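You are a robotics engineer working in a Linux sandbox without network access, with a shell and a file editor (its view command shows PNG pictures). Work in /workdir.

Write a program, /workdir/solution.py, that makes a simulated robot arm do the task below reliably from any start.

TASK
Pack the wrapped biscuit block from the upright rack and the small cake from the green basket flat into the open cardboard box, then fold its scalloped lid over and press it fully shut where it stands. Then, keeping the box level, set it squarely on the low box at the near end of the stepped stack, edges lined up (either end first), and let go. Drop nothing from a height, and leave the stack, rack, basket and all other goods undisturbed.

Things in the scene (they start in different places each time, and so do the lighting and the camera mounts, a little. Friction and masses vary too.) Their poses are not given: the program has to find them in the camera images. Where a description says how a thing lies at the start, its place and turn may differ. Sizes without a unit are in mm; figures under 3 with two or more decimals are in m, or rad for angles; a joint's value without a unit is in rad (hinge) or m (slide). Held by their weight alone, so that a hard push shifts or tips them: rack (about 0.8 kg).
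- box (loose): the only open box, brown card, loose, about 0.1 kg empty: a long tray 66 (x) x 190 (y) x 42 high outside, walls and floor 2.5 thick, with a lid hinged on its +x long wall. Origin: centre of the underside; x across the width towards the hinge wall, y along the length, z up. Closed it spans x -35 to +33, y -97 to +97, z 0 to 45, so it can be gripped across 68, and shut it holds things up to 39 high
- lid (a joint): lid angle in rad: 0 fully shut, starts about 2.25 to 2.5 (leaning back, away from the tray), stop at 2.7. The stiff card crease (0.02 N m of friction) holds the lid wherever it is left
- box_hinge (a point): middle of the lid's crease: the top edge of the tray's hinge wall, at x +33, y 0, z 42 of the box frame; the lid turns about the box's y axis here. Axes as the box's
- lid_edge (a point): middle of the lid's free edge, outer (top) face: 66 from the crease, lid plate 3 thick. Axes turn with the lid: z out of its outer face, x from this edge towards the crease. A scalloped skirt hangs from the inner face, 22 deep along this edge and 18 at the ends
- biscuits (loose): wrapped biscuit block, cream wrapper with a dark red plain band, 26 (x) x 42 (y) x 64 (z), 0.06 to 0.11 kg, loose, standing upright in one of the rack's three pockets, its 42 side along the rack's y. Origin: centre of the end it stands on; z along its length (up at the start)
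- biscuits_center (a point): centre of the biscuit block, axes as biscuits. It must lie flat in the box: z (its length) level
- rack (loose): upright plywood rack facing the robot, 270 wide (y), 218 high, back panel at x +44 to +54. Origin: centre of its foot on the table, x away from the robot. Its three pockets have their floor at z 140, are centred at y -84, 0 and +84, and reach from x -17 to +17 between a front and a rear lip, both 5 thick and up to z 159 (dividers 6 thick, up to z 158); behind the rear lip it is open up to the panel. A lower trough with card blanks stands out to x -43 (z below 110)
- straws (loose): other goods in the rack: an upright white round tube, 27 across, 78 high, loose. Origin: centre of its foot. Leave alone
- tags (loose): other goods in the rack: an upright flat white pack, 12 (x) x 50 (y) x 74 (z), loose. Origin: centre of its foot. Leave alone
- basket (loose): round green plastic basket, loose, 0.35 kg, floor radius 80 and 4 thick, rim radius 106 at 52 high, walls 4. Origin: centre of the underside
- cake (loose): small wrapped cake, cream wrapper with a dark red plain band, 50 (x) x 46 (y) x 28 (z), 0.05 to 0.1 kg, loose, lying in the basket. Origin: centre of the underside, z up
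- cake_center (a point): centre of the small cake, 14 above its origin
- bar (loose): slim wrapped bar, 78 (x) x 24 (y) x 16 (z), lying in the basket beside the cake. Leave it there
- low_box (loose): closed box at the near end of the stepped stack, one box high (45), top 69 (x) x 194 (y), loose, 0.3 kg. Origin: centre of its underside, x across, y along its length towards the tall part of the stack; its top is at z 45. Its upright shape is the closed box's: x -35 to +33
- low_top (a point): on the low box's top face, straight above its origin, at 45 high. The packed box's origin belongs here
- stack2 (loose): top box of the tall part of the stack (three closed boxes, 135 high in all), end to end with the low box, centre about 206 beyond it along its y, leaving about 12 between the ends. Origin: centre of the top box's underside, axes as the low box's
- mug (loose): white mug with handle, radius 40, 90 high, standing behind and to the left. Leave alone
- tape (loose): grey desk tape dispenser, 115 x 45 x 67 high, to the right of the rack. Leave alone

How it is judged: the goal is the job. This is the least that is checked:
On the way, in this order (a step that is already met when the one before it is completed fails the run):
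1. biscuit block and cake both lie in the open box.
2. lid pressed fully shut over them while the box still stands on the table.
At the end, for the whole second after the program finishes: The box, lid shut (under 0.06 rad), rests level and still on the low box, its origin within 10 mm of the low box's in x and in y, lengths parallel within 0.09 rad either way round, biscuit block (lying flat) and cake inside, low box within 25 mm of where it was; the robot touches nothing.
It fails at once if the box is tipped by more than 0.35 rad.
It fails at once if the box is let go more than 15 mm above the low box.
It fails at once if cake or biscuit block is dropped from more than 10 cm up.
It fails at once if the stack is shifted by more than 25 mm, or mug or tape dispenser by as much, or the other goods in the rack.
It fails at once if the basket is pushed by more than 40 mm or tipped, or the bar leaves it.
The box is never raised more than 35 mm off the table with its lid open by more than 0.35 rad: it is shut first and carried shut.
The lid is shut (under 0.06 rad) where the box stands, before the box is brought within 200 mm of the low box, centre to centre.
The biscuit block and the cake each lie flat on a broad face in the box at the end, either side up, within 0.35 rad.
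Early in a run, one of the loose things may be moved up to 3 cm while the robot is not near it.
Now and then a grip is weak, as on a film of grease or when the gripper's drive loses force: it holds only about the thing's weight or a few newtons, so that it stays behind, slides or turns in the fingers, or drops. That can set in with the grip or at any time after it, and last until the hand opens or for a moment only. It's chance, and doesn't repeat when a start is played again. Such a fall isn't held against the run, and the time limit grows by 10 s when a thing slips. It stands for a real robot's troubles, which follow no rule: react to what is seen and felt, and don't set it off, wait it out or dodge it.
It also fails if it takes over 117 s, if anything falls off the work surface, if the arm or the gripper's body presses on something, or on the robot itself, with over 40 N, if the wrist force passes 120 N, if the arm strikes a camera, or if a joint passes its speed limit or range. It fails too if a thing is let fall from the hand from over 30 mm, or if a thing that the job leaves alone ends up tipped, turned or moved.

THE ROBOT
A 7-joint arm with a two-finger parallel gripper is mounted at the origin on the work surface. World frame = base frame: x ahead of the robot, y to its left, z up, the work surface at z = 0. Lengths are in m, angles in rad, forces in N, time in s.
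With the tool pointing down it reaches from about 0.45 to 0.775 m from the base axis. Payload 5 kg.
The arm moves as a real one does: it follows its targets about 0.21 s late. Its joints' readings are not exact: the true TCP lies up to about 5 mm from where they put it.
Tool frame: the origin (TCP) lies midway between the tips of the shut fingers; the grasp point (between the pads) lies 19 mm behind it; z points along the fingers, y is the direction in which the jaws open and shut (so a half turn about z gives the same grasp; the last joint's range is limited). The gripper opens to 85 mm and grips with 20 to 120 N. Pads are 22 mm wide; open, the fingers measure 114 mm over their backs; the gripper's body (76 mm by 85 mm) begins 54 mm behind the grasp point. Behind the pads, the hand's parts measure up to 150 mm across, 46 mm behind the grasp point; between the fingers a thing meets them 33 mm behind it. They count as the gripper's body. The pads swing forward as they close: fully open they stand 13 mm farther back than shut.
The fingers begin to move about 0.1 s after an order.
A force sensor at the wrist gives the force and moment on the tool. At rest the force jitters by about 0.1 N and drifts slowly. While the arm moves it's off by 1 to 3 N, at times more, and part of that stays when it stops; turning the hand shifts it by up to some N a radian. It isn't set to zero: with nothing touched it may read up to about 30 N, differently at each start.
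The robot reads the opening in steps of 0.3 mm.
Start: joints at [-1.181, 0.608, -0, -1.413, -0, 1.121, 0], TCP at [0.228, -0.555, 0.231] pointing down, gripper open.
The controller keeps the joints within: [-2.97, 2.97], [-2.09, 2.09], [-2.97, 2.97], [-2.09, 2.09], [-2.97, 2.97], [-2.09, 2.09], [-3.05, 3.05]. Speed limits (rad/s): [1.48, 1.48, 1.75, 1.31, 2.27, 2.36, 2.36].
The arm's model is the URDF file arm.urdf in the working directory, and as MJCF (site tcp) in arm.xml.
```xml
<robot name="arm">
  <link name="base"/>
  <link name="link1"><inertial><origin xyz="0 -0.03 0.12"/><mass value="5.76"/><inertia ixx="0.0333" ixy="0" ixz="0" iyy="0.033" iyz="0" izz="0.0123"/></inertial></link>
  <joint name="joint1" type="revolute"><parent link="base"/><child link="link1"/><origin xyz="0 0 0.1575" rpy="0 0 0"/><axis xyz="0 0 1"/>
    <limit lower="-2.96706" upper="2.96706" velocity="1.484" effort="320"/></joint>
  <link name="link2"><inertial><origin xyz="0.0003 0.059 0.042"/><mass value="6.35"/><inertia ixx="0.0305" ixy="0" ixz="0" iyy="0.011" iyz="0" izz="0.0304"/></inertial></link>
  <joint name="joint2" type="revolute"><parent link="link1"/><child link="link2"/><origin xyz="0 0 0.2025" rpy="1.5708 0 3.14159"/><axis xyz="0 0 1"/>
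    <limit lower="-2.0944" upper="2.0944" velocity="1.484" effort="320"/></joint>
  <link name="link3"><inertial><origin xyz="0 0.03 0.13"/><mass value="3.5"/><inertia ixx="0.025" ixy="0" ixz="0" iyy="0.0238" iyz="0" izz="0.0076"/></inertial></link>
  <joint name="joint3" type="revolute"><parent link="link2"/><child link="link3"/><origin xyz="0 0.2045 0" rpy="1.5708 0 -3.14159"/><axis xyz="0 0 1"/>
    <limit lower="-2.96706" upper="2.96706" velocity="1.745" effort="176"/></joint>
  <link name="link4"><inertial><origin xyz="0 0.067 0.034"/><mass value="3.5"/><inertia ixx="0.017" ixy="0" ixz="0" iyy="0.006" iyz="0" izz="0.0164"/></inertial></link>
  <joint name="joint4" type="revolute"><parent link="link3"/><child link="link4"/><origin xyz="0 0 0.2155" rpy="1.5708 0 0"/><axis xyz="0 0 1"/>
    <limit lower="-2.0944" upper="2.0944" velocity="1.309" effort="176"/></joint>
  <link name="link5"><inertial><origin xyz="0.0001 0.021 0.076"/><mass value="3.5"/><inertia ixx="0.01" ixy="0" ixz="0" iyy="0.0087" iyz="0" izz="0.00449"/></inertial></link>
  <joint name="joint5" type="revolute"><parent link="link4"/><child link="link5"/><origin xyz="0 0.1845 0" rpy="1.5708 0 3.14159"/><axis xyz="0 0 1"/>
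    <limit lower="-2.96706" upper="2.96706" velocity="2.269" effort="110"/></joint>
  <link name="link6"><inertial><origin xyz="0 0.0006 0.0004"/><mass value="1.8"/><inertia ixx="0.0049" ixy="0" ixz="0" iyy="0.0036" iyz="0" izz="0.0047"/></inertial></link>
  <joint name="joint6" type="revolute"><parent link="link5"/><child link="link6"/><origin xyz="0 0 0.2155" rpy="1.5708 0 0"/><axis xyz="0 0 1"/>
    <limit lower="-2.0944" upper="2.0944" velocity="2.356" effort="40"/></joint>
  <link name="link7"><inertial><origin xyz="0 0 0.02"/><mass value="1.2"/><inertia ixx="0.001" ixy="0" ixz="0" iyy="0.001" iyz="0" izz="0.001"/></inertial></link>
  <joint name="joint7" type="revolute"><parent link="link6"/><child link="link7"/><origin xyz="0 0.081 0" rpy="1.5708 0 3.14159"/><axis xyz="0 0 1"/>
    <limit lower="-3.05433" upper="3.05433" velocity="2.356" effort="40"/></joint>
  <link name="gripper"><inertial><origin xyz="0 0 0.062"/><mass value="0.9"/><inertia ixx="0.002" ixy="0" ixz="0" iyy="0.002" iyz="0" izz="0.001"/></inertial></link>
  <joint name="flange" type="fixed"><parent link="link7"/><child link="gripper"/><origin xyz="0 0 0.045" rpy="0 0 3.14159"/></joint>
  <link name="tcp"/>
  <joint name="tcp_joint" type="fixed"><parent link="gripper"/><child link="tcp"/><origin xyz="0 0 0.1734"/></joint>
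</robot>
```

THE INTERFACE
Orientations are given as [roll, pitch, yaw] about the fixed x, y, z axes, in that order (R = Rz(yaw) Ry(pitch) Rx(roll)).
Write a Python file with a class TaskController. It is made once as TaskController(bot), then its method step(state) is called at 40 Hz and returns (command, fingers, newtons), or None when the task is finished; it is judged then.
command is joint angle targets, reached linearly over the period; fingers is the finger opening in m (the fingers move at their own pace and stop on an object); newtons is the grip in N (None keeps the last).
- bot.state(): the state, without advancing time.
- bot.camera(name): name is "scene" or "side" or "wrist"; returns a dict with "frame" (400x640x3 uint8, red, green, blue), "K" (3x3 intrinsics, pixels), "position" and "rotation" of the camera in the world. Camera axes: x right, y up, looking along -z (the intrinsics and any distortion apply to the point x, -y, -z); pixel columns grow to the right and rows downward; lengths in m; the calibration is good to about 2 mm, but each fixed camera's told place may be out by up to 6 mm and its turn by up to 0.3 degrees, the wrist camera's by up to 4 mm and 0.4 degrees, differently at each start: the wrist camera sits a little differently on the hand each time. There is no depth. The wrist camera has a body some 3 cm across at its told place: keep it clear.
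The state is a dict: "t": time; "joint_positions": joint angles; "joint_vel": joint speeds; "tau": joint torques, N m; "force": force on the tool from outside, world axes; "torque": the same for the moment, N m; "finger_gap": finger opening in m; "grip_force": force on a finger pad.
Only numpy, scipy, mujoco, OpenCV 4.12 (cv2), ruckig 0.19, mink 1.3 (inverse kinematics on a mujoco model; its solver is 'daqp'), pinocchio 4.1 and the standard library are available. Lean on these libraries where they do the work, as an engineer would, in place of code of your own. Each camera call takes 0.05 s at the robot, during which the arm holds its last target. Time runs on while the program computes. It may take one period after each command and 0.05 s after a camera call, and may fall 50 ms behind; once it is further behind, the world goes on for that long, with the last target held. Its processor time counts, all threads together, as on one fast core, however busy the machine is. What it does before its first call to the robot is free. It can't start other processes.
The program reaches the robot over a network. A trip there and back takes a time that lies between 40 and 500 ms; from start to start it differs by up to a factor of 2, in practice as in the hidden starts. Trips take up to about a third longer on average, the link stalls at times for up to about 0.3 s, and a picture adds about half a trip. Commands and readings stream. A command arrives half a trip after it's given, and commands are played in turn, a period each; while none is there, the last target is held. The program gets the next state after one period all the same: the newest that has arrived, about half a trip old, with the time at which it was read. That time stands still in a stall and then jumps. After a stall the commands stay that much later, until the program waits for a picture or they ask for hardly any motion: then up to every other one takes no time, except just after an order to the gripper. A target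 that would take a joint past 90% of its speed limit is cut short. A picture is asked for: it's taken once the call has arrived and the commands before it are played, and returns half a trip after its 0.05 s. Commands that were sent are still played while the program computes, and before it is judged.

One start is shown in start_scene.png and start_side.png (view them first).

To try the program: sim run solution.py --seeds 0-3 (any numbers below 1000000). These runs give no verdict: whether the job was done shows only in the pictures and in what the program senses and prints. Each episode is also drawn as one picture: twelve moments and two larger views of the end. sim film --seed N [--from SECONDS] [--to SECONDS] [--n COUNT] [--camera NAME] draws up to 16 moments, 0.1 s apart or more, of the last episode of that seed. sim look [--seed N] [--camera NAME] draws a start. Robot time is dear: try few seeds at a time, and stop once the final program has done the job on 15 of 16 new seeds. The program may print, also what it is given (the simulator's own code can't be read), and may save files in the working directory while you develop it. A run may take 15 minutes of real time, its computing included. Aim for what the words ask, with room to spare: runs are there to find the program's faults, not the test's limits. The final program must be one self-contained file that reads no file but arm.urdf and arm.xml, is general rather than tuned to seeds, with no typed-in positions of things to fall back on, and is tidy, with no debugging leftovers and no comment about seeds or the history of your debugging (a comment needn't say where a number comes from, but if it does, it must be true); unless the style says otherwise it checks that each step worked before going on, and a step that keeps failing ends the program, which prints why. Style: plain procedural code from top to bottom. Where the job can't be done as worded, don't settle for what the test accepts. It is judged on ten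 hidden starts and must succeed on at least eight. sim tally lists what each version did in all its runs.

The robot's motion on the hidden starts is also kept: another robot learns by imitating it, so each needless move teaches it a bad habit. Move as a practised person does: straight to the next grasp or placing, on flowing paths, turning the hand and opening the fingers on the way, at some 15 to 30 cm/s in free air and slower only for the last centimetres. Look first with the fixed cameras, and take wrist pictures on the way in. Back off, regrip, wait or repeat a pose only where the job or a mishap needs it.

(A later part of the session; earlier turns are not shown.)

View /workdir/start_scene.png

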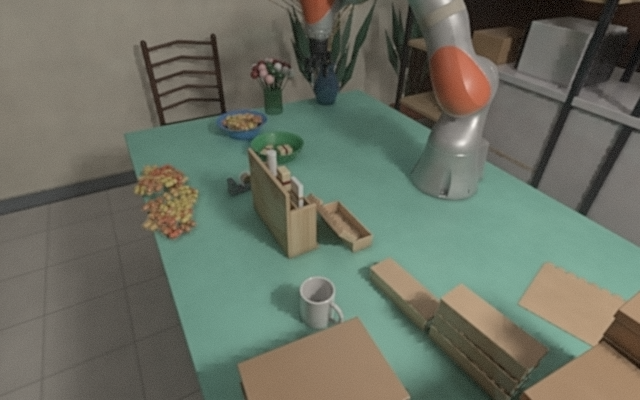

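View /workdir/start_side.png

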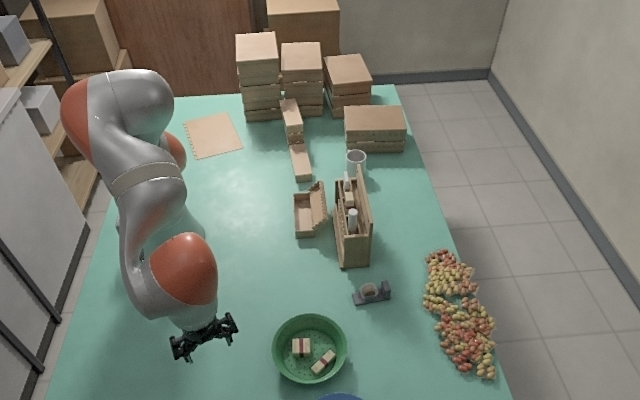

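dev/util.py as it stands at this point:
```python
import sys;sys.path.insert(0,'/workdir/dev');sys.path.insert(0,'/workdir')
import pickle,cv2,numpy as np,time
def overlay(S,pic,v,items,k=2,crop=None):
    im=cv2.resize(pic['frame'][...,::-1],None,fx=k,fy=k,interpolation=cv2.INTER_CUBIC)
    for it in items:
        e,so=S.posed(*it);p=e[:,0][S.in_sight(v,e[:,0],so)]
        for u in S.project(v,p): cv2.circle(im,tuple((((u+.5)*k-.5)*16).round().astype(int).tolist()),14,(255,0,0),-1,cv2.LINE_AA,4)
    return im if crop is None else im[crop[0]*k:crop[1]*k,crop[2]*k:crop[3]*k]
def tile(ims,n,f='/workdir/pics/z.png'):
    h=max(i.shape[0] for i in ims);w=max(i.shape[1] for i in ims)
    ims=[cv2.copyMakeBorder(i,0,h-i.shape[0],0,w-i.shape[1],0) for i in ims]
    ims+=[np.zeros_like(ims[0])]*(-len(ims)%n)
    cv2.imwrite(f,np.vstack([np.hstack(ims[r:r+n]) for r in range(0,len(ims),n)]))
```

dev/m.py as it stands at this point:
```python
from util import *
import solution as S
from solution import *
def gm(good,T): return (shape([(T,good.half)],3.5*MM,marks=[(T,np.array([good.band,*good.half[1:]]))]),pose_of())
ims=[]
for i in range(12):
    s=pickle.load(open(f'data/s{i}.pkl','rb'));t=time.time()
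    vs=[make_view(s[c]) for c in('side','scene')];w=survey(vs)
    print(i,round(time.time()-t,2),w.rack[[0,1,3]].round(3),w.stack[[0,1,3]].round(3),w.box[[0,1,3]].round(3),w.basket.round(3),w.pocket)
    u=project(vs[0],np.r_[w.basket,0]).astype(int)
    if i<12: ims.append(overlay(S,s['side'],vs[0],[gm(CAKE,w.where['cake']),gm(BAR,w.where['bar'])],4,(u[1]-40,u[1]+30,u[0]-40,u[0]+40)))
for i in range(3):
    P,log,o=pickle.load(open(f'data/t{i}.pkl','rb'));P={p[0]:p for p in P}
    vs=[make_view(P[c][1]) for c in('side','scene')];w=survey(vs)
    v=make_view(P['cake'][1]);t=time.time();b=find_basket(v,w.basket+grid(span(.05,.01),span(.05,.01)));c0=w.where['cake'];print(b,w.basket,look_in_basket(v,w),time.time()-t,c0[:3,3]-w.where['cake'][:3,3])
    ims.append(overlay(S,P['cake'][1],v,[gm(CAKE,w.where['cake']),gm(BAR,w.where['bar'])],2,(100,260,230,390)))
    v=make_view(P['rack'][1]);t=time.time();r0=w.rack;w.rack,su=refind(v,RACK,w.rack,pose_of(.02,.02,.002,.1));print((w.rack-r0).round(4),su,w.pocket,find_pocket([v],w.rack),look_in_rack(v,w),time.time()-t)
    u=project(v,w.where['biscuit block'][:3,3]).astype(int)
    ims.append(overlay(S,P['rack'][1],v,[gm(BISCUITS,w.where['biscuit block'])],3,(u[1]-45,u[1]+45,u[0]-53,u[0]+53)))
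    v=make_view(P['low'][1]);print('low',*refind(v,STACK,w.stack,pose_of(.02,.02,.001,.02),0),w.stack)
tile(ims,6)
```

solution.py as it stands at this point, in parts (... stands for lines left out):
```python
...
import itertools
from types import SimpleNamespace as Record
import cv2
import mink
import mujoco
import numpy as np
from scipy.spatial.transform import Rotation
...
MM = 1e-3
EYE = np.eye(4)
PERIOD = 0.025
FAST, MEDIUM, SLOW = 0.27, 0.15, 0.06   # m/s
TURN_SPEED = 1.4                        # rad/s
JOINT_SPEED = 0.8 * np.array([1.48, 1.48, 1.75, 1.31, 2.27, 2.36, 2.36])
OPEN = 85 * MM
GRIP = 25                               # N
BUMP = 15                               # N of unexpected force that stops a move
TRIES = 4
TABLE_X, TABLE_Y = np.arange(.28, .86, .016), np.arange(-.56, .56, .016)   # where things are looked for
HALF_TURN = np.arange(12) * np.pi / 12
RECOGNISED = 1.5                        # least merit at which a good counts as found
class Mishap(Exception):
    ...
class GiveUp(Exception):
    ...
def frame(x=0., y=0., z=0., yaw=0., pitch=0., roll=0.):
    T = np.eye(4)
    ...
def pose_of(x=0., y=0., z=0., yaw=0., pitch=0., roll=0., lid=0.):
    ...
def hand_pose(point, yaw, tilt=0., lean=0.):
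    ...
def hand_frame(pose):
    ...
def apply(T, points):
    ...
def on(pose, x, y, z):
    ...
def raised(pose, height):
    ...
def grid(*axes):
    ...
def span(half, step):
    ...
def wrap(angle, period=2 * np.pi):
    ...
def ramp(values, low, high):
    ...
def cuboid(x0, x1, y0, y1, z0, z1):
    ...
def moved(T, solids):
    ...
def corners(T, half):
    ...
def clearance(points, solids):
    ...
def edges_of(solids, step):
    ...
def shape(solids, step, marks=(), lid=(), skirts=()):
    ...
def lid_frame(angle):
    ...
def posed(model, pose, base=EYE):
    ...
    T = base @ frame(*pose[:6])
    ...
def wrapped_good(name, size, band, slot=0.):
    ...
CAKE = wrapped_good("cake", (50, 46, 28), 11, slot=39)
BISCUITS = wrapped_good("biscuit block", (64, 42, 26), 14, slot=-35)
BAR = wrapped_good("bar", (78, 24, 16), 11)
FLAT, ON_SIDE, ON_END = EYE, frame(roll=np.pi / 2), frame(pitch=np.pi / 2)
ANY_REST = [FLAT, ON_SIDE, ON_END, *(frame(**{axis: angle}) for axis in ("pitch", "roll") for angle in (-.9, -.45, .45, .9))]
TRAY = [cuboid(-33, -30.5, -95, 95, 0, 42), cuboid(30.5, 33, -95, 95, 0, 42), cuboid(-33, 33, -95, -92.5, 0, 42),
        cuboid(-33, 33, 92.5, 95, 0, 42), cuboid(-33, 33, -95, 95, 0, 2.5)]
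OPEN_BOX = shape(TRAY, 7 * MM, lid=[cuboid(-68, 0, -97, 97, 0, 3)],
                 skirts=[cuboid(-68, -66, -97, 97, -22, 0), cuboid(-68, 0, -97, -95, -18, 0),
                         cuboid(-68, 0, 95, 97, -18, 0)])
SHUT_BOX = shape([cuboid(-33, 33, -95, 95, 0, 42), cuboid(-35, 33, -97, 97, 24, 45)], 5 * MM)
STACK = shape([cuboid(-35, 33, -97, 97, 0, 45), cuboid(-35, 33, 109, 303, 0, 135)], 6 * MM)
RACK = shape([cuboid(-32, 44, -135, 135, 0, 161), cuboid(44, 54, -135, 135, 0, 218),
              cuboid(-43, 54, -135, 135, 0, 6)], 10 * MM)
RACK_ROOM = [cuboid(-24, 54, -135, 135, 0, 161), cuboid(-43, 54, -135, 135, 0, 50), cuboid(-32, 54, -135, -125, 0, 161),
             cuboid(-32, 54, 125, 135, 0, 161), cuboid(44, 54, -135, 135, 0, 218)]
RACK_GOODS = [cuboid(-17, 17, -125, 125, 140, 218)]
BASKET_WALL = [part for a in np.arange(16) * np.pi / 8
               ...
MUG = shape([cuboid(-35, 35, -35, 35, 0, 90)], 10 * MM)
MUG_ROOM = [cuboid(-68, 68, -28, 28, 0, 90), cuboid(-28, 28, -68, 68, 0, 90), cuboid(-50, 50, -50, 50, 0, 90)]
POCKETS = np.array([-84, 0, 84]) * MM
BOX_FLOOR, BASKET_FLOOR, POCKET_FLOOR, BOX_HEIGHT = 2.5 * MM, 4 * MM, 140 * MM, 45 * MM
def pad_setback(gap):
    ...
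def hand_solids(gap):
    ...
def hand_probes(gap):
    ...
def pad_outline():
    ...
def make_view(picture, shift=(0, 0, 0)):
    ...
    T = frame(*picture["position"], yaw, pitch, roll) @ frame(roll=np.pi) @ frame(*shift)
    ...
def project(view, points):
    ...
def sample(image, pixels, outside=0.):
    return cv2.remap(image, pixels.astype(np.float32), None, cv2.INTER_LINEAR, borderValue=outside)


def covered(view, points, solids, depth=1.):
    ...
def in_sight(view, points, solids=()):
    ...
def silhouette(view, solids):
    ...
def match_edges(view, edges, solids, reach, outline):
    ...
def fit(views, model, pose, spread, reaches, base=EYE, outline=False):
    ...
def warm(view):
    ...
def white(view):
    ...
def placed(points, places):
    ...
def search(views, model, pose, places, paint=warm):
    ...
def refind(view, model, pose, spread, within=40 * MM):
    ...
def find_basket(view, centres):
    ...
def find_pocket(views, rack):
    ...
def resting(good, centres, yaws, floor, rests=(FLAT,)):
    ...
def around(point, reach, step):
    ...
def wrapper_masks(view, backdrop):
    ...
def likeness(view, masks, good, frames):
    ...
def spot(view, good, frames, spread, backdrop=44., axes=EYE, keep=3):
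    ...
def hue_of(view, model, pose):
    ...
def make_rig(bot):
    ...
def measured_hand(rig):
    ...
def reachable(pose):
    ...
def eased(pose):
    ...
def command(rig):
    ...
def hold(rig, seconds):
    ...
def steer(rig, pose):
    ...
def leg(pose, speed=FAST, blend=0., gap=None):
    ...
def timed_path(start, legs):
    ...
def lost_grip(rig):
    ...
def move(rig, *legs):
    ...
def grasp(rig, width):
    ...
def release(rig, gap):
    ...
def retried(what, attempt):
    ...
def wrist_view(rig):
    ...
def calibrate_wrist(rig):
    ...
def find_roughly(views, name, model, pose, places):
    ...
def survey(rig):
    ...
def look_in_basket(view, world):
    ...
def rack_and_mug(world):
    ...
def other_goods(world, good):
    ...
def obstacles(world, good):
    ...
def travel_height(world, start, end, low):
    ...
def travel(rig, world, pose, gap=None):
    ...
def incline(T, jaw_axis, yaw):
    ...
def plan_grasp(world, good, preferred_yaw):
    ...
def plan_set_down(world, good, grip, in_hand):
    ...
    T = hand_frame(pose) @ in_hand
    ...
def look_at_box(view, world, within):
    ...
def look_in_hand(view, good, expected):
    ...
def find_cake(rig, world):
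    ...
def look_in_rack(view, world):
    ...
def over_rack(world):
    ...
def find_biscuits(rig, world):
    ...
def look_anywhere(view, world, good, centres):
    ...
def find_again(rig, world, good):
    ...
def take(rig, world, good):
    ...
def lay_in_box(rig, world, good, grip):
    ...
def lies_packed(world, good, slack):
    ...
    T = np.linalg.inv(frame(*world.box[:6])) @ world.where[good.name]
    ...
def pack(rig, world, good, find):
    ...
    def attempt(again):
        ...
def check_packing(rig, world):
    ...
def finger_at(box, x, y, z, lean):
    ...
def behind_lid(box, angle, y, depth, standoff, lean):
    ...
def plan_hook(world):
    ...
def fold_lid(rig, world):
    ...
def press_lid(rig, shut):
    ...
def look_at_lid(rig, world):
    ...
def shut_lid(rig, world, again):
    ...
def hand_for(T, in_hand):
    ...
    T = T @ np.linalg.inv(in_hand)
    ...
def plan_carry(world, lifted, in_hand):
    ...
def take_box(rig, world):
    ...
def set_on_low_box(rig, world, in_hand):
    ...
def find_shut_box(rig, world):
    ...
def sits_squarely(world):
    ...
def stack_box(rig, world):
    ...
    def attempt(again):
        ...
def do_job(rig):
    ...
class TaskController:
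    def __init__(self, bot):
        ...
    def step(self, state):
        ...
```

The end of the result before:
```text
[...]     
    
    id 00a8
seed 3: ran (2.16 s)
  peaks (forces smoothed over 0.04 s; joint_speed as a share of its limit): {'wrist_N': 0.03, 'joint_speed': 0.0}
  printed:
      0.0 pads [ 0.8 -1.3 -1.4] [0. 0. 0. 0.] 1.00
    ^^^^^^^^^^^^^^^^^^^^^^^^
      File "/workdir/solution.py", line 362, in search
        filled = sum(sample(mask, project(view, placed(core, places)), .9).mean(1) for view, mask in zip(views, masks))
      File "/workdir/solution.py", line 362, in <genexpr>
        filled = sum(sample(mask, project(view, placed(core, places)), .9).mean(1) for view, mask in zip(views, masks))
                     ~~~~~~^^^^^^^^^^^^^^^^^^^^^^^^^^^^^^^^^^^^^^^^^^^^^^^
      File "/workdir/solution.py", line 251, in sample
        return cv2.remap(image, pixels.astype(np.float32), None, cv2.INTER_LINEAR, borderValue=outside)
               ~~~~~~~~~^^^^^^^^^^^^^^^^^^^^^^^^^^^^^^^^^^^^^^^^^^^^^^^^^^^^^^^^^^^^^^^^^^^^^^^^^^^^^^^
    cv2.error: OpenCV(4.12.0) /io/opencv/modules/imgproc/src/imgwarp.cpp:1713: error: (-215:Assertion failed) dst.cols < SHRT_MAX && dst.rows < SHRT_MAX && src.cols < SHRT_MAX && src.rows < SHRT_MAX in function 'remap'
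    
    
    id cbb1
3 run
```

```bash
cd /workdir; python - <<'E'
s=open('solution.py').read()
s=s.replace('''    return cv2.remap(image, pixels.astype(np.float32), None, cv2.INTER_LINEAR, borderValue=outside)
''','''    """The image's values at a table of pixels, in pieces that OpenCV can take."""
    return np.concatenate([cv2.remap(image, piece, None, cv2.INTER_LINEAR, borderValue=outside)
                           for piece in np.array_split(pixels.astype(np.float32), len(pixels) // 30000 + 1)])
''')
open('solution.py','w').write(s)
E
cat > dev/m.py <<'E'
from util import *
import solution as S
from solution import *
np.set_printoptions(suppress=True,linewidth=200)
for i in range(12):
    s=pickle.load(open(f'data/s{i}.pkl','rb'));t=time.time()
    w=survey(Record(bot=Record(camera=s.get)))
    g=plan_grasp(w,CAKE,-.6)
    print(i,round(time.time()-t,2),w.rack[[0,1,3]].round(3),w.stack[[0,1,3]].round(3),w.box[[0,1,3]].round(3),w.basket.round(3),w.pocket,w.mug[:2].round(3),g.pose[3:5].round(2),round(g.cost,2),np.round(plan_hook(w),2))
E
python dev/m.py && sim run dev/wrap.py --seeds 0,2,3
```

```text
0 0.96 [ 0.698 -0.007 -0.089] [ 0.432  0.246 -0.148] [0.547 0.116 0.203] [ 0.532 -0.27 ] 0.0 [0.698 0.288] [-0.24  0.15] 0.36 [0. 0.]
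1 1.48 [0.678 0.008 0.142] [0.461 0.225 0.23 ] [ 0.511 -0.125 -0.089] [ 0.504 -0.442] -0.084 [0.396 0.484] [-0.09  0.15] 0.51 [0. 0.]
2 1.17 [ 0.703 -0.018  0.054] [ 0.523  0.249 -0.254] [ 0.522  0.02  -0.117] [ 0.448 -0.38 ] 0.084 [0.714 0.284] [-0.06  0.15] 0.54 [0. 0.]
3 1.09 [0.681 0.122 0.22 ] [0.421 0.358 0.463] [0.547 0.077 0.138] [ 0.406 -0.242] -0.084 [0.826 0.154] [-0.35  0.08] 0.25 [0.  0.3]
4 0.85 [ 0.722  0.004 -0.078] [0.431 0.25  0.028] [ 0.55  -0.128 -0.333] [ 0.39  -0.368] -0.084 [0.754 0.262] [-0.87  0.15] 0.27 [0. 0.]
5 0.91 [ 0.703  0.048 -0.016] [0.535 0.371 0.437] [ 0.545 -0.135  0.209] [ 0.504 -0.382] 0.084 [ 0.724 -0.058] [-0.95  0.15] 0.35 [0. 0.]
6 0.82 [ 0.706 -0.065  0.057] [ 0.461  0.341 -0.205] [ 0.499 -0.11  -0.212] [ 0.474 -0.378] 0.0 [ 0.736 -0.166] [0.15 0.15] 0.75 [0. 0.]
7 0.9 [0.582 0.042 0.188] [ 0.441  0.362 -0.199] [ 0.445 -0.099 -0.058] [ 0.564 -0.318] 0.0 [0.55 0.13] [-0.02  0.09] 0.58 [0. 0.]
8 0.84 [ 0.633 -0.019 -0.21 ] [0.49  0.367 0.47 ] [ 0.503  0.014 -0.041] [ 0.492 -0.37 ] -0.084 [ 0.63  -0.126] [-0.91  0.15] 0.31 [0.02 0.3 ]
9 0.98 [ 0.698  0.055 -0.054] [0.509 0.39  0.405] [ 0.53  -0.15  -0.152] [ 0.388 -0.398] 0.0 [0.67  0.276] [-1.03  0.15] 0.43 [0. 0.]
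10 0.98 [ 0.683 -0.088  0.101] [0.494 0.378 0.408] [ 0.511 -0.042 -0.019] [ 0.5   -0.428] -0.084 [0.73  0.272] [-0.95  0.15] 0.35 [0. 0.]
11 0.92 [0.718 0.014 0.114] [0.443 0.31  0.074] [ 0.564 -0.086 -0.229] [ 0.468 -0.378] 0.084 [0.708 0.286] [-0.41  0.15] 0.19 [0. 0.]
seed 0: ran (113.47 s, 2.07 s of it while the program computed)
  peaks (forces smoothed over 0.04 s; joint_speed as a share of its limit): {'wrist_N': 50.24, 'joint_speed': 0.8}
  printed:
      0.0 pads [-1.5 -0.1 -1.1] [0. 0. 0. 0.] 0.98
      0.0 bar [ 547.6 -457.4   12. ] up [0. 0. 1.] merit 2.28
      0.0 cake [ 489.8 -425.7   18. ] up [0. 0. 1.] merit 2.39
      2.8 bar [ 553.6 -455.3   11.8] up [0. 0. 1.] merit 3.03
      2.8 cake [ 495.3 -423.2   17.9] up [0. 0. 1.] merit 2.72
      7.0 cake [ 512.7 -103.8  138.3] up [0.04 0.   1.  ] merit 1.71
      7.0 cake [ 522.9 -104.8  137.3] up [-0.94 -0.    0.34] merit 2.01
       in hand d [8.5 0.2 5.5] turn [-0.     1.219  0.001]
      7.0 OPEN_BOX [ 517.6 -139.8   -0.7] [-0.103  0.     0.     2.437] 0.94
     11.6 RACK [682.1  10.9   0.2] [0.145 0.    0.    0.   ] 0.88
     11.6 biscuit block [695.1 -72.1 172.2] up [-1.  0.  0.] merit 2.33
     15.4 biscuit block [ 518.2 -188.   159.7] up [-0.78 -0.   -0.63] merit 1.90
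     15.4 biscuit block [ 518.2 -187.   161.5] up [-0.78 -0.   -0.62] merit 1.92
       in hand d [-1.7  0.3  0.6] turn [ 0.    -0.001 -0.   ]
     15.4 OPEN_BOX [ 515.9 -141.2    0.5] [-0.095  0.     0.     2.476] 0.91
     18.3 OPEN_BOX [ 516.1 -141.6    0.3] [-0.095  0.     0.     2.516] 0.82
     18.3 biscuit block [ 510.2 -176.7   13.8] up [0.02 0.01 1.  ] merit 2.72
     18.3 cake [516.2 -91.9  27.8] up [-1.   -0.   -0.04] merit 2.11
    The cake does not lie flat in the box.
     19.4 biscuit block [ 509.3 -176.6   13.1] up [0.02 0.01 1.  ] merit 2.06
     19.4 bar [ 553.6 -455.3   11.8] up [0. 0. 1.] merit 0.00
     19.4 cake [515.9 -98.7  32.8] up [-0.67 -0.15  0.73] merit 2.49
     24.3 cake [ 495.  -118.9  140.7] up [-0.98 -0.12  0.16] merit 1.61
     24.3 cake [ 499.  -118.9  139.2] up [-0.92 -0.13  0.36] merit 1.75
       in hand d [1.3 0.1 0.5] turn [-0.     0.059  0.001]
     24.3 OPEN_BOX [ 515.  -139.5    0.5] [-0.091  0.     0.     2.516] 0.98
    While packing the cake: the hand bumped into something.
     27.1 cake [ 489.1 -118.3  133.5] up [-0.99 -0.11  0.04] merit 0.38
     27.1 cake [ 482.6 -118.1  127.1] up [-0.79 -0.01 -0.62] merit 0.50
       in hand d [0. 0. 0.] turn [0. 0. 0.]
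     27.1 OPEN_BOX [ 556.5 -147.2    0.6] [-0.222  0.     0.     2.516] 1.00
     31.3 OPEN_BOX [ 553.  -150.4    1.6] [-0.207  0.     0.     2.565] 0.69
     31.3 biscuit block [ 546.6 -185.1   13.3] up [0.09 0.   1.  ] merit 2.92
     31.3 cake [ 552.7 -143.4   29.1] up [-1.  0. -0.] merit 0.70
    The cake does not lie flat in the box.
     32.4 biscuit block [ 546.3 -184.9   12.5] up [0.09 0.   1.  ] merit 2.91
     32.4 bar [ 553.6 -455.3   11.8] up [0. 0. 1.] merit 0.05
     32.4 cake [ 532.9 -187.9   27. ] up [-0.99  0.11  0.05] merit 0.93
     32.4 biscuit block [ 550.8 -183.7   13.6] up [0.09 0.   1.  ] merit 1.27
     32.4 bar [ 547.7 -457.1   11.6] up [0. 0. 1.] merit 2.33
     32.4 cake [712.3 421.1  30.4] up [-0.05  0.74  0.67] merit 1.00
     57.3 biscuit block [ 546.6 -185.1   13.3] up [0.09 0.   1.  ] merit 0.00
     57.3 bar [ 553.6 -455.3   11.8] up [0. 0. 1.] merit 0.00
     57.3 cake [ 552.7 -143.4   29.1] up [-1.  0. -0.] merit 0.00
     57.3 biscuit block [ 543.7 -182.5   13.6] up [0.09 0.   1.  ] merit 1.76
     57.3 bar [ 547.9 -457.3   11.6] up [0. 0. 1.] merit 2.32
     57.3 cake [ 842.3 -432.9   30.1] up [-0.81  0.22  0.55] merit 1.70
    While packing the cake: it is not to be seen.
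     93.3 biscuit block [ 546.4 -184.6   12.8] up [0.09 0.   1.  ] merit 2.92
     93.3 bar [ 553.6 -455.3   11.8] up [0. 0. 1.] merit 0.12
     93.3 cake [ 532.2 -194.3   30.7] up [0.88 0.05 0.47] merit 1.04
     93.3 biscuit block [ 550.8 -183.7   13.5] up [0.09 0.   1.  ] merit 1.29
     93.3 bar [ 547.7 -457.1   11.6] up [0. 0. 1.] merit 2.35
     93.3 cake [558.2 497.2  29.3] up [-0.01  0.79  0.61] merit 1.19
     97.0 biscuit block [ 546.6 -185.1   13.3] up [0.09 0.   1.  ] merit 0.00
     97.0 bar [ 553.6 -455.3   11.8] up [0. 0. 1.] merit 0.00
     97.0 cake [ 552.7 -143.4   29.1] up [-1.  0. -0.] merit 0.00
     97.0 biscuit block [ 543.9 -182.2   13.6] up [0.09 0.   1.  ] merit 1.63
     97.0 bar [ 548.  -457.1   11.6] up [0. 0. 1.] merit 2.28
     97.0 cake [ 860.4 -368.5   30.5] up [-0.81 -0.03  0.59] merit 1.68
    While packing the cake: it is not to be seen.
    100.6 biscuit block [ 546.3 -184.9   12.9] up [0.09 0.   1.  ] merit 2.66
    100.6 bar [ 553.6 -455.3   11.8] up [0. 0. 1.] merit -0.00
    100.6 cake [ 533.  -188.2   26.3] up [-1.    0.07  0.01] merit 0.99
    100.6 biscuit block [ 550.7 -183.8   13.5] up [0.09 0.   1.  ] merit 1.28
    100.6 bar [ 547.7 -457.1   11.6] up [0. 0. 1.] merit 2.33
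    100.6 cake [555.2 498.5  31.1] up [0.8  0.06 0.6 ] merit 1.18
    104.2 biscuit block [ 546.6 -185.1   13.3] up [0.09 0.   1.  ] merit 0.00
    104.2 bar [ 553.6 -455.3   11.8] up [0. 0. 1.] merit 0.00
    104.2 cake [ 552.7 -143.4   29.1] up [-1.  0. -0.] merit 0.00
    104.2 biscuit block [ 544.  -182.2   13.6] up [0.09 0.   1.  ] merit 1.58
    104.2 bar [ 547.9 -457.2   11.6] up [0. 0. 1.] merit 2.29
    104.2 cake [ 841.8 -434.4   29.9] up [-0.83  0.19  0.53] merit 1.93
    While packing the cake: it is not to be seen.
    107.7 biscuit block [ 546.3 -184.9   13. ] up [0.09 0.   1.  ] merit 2.72
    107.7 bar [ 553.6 -455.3   11.8] up [0. 0. 1.] merit 0.00
    107.7 cake [ 533.1 -188.1   26.4] up [-1.    0.07  0.01] merit 0.98
    107.7 biscuit block [ 550.8 -183.8   13.5] up [0.09 0.   1.  ] merit 1.26
    107.7 bar [ 547.7 -457.    11.6] up [0. 0. 1.] merit 2.34
    107.7 cake [554.7 498.4  31.1] up [0.79 0.06 0.61] merit 1.20
    111.2 biscuit block [ 546.6 -185.1   13.3] up [0.09 0.   1.  ] merit 0.00
    111.2 bar [ 553.6 -455.3   11.8] up [0. 0. 1.] merit 0.00
    111.2 cake [ 552.7 -143.4   29.1] up [-1.  0. -0.] merit 0.00
    111.2 biscuit block [ 544.  -182.1   13.7] up [0.09 0.   1.  ] merit 1.55
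    111.2 bar [ 548.  -457.2   11.6] up [0. 0. 1.] merit 2.30
    111.2 cake [ 841.8 -434.4   30. ] up [-0.83  0.18  0.53] merit 1.90
    While packing the cake: it is not to be seen.
    Stopped: packing the cake failed 4 times.
    id 1a63
seed 2: ran (33.78 s, 0.6 s of it while the program computed)
  peaks (forces smoothed over 0.04 s; joint_speed as a share of its limit): {'wrist_N': 12.9, 'joint_speed': 0.74}
  printed:
      0.0 pads [-2.5 -0.9  0.3] [0. 0. 0. 0.] 0.98
      0.0 bar [ 397.  -319.9   12. ] up [0. 0. 1.] merit 2.09
      0.0 cake [ 381.9 -386.6   18. ] up [0. 0. 1.] merit 2.11
      2.7 bar [ 391.7 -322.3   12. ] up [0. 0. 1.] merit 2.07
      2.7 cake [ 376.2 -389.1   17.8] up [0. 0. 1.] merit 2.60
      7.0 cake [ 551.  -109.6  138.7] up [-0.   -0.02  1.  ] merit 1.64
      7.0 cake [ 558.7 -112.3  133.7] up [ 0.   -0.93  0.37] merit 2.29
       in hand d [5.8 0.1 9.3] turn [0.    1.194 0.   ]
      7.0 OPEN_BOX [ 559.6 -126.5    0.1] [-0.391  0.     0.     2.379] 0.80
     11.6 RACK [717.6  -0.9  -0.2] [-0.082  0.     0.     0.   ] 0.89
     11.6 biscuit block [710.1 -84.8 171.8] up [-1.  0.  0.] merit 2.22
     15.5 biscuit block [ 545.3 -165.2  162.3] up [-0.78 -0.01 -0.62] merit 1.65
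     15.5 biscuit block [ 545.3 -165.2  162.3] up [-0.78 -0.01 -0.62] merit 1.65
       in hand d [-1.  -0.  -0.2] turn [ 0.    -0.007  0.   ]
     15.5 OPEN_BOX [ 559.7 -127.9    0.1] [-0.385  0.     0.     2.381] 0.84
     18.4 OPEN_BOX [ 560.4 -127.1    0.4] [-0.39   0.     0.     2.389] 0.84
     18.4 biscuit block [ 545.5 -162.    13. ] up [ 0.07 -0.02  1.  ] merit 2.90
     18.4 cake [572.3 -89.1  16.7] up [-0.01  0.01  1.  ] merit 2.66
       hook [0. 0.] room 19 mug [0.754 0.262]
    press 0.2610262205515884 0.49999999999999956
     23.4 SHUT_BOX [ 558.8 -127.7    1. ] [-0.389  0.     0.     0.   ] 1.00
     27.4 SHUT_BOX [ 0.  -0.1 -1. ] [-0.     0.     0.002  0.   ] 0.75
     27.4 SHUT_BOX [ 0.1  0.1 -1.4] [0.    0.    0.007 0.   ] 0.75
     27.4 SHUT_BOX [-0.  -0.5 -0.6] [-0.003 -0.    -0.009  0.   ] 0.75
     27.4 SHUT_BOX [ 0.1  0.6 -2. ] [0.001 0.    0.02  0.   ] 0.70
     27.4 STACK [432.4 244.6  -0. ] [-0.064  0.     0.     0.   ] 0.19
    While stacking the box: the low box is unclear in the wrist picture.
     28.1 SHUT_BOX [ 0.  -0.  -1.2] [-0.     0.     0.004  0.   ] 0.66
     28.1 SHUT_BOX [ 0.1  0.  -1.4] [0.    0.    0.007 0.   ] 0.66
     28.1 SHUT_BOX [ 0.  -0.4 -0.8] [-0.002 -0.    -0.006  0.   ] 0.68
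     28.1 SHUT_BOX [ 0.1  0.6 -2. ] [0.002 0.    0.021 0.   ] 0.66
     28.1 STACK [428.3 245.2  -0. ] [0.022 0.    0.    0.   ] 0.89
     31.8 SHUT_BOX [428.8 245.3  46.5] [0.021 0.    0.    0.   ] 0.89
    final [0.49885879 0.09729618 1.46402575] -0.0004535623460144335
    The packed box stands on the low box.
    id 00a8
seed 3: ran (33.2 s, 0.5 s of it while the program computed)
  peaks (forces smoothed over 0.04 s; joint_speed as a share of its limit): {'wrist_N': 11.55, 'joint_speed': 0.6}
  printed:
      0.0 pads [ 0.8 -1.3 -1.4] [0. 0. 0. 0.] 1.00
      0.0 bar [ 549.5 -371.    12. ] up [0. 0. 1.] merit 1.99
      0.0 cake [ 480.6 -381.6   18. ] up [0. 0. 1.] merit 2.14
      2.7 bar [ 549.6 -364.5   11.9] up [0. 0. 1.] merit 2.79
      2.7 cake [ 480.  -374.9   17.9] up [0. 0. 1.] merit 2.64
      6.6 cake [ 534.  -113.2  139.9] up [0.   0.03 1.  ] merit 1.66
      6.6 cake [ 538.2 -112.5  132.6] up [ 0.   -0.87  0.49] merit 2.05
       in hand d [ 2.7 -0.1 10. ] turn [ 0.     1.058 -0.   ]
      6.6 OPEN_BOX [ 563.2 -141.1   -0.1] [0.191 0.    0.    2.265] 0.98
     11.3 RACK [699.3  50.6  -0.1] [-0.023  0.     0.     0.   ] 0.88
     11.3 biscuit block [702.7 134.7 171.9] up [-1.  0.  0.] merit 2.45
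     15.9 biscuit block [ 573.3 -183.3  156.8] up [-0.76 -0.   -0.65] merit 2.01
     15.9 biscuit block [ 573.3 -183.3  156.8] up [-0.76 -0.   -0.65] merit 2.01
       in hand d [-1.2  0.2  0. ] turn [-0.    -0.022  0.002]
     15.9 OPEN_BOX [ 563.9 -142.3    0.2] [0.191 0.    0.    2.282] 0.92
     18.6 OPEN_BOX [ 564.1 -142.1    0.3] [0.19  0.    0.    2.283] 0.84
     18.6 biscuit block [ 569.2 -178.4   14. ] up [0.01 0.   1.  ] merit 2.91
     18.6 cake [ 550.2 -103.8   15.6] up [-0.02 -0.02  1.  ] merit 2.89
       hook [0. 0.] room 18 mug [ 0.724 -0.058]
    press 0.35958365755010824 0.3124999999999996
     23.3 SHUT_BOX [ 564.7 -142.3    1.2] [0.191 0.    0.    0.   ] 1.00
     27.4 SHUT_BOX [ 0.1 -0.2 -0.5] [-0.     0.     0.003  0.   ] 0.72
     27.4 SHUT_BOX [ 0.1 -0.  -0.8] [-0.001  0.     0.008  0.   ] 0.70
     27.4 SHUT_BOX [ 0.1 -1.2  0.6] [ 0.003  0.    -0.026  0.   ] 0.73
     27.4 SHUT_BOX [ 0.1  1.4 -2.5] [-0.003  0.     0.044  0.   ] 0.70
     27.4 STACK [540.4 375.4  -0. ] [0.34 0.   0.   0.  ] 0.24
    While stacking the box: the low box is unclear in the wrist picture.
     28.1 SHUT_BOX [ 0.1 -0.3 -0.4] [0. 0. 0. 0.] 0.66
     28.1 SHUT_BOX [ 0.1  0.  -0.8] [-0.001  0.     0.009  0.   ] 0.66
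     28.1 SHUT_BOX [ 0.1 -1.5  0.9] [ 0.003  0.    -0.036  0.   ] 0.66
     28.1 SHUT_BOX [ 0.2 -0.3 -4.6] [-0.004  0.001  0.092  0.   ] 0.33
     28.1 STACK [535.1 371.5  -0. ] [0.451 0.    0.    0.   ] 0.92
     31.5 SHUT_BOX [534.8 371.6  47.2] [0.451 0.    0.    0.   ] 0.90
    final [-0.24113579  0.20749784  2.16755881] 0.00033019836717873563
    The packed box stands on the low box.
    id cbb1
seed 0 drawn, picture: /workdir/pics/film_22_0.png
seed 2 drawn, picture: /workdir/pics/film_22_2.png
seed 3 drawn, picture: /workdir/pics/film_22_3.png
3 run
```

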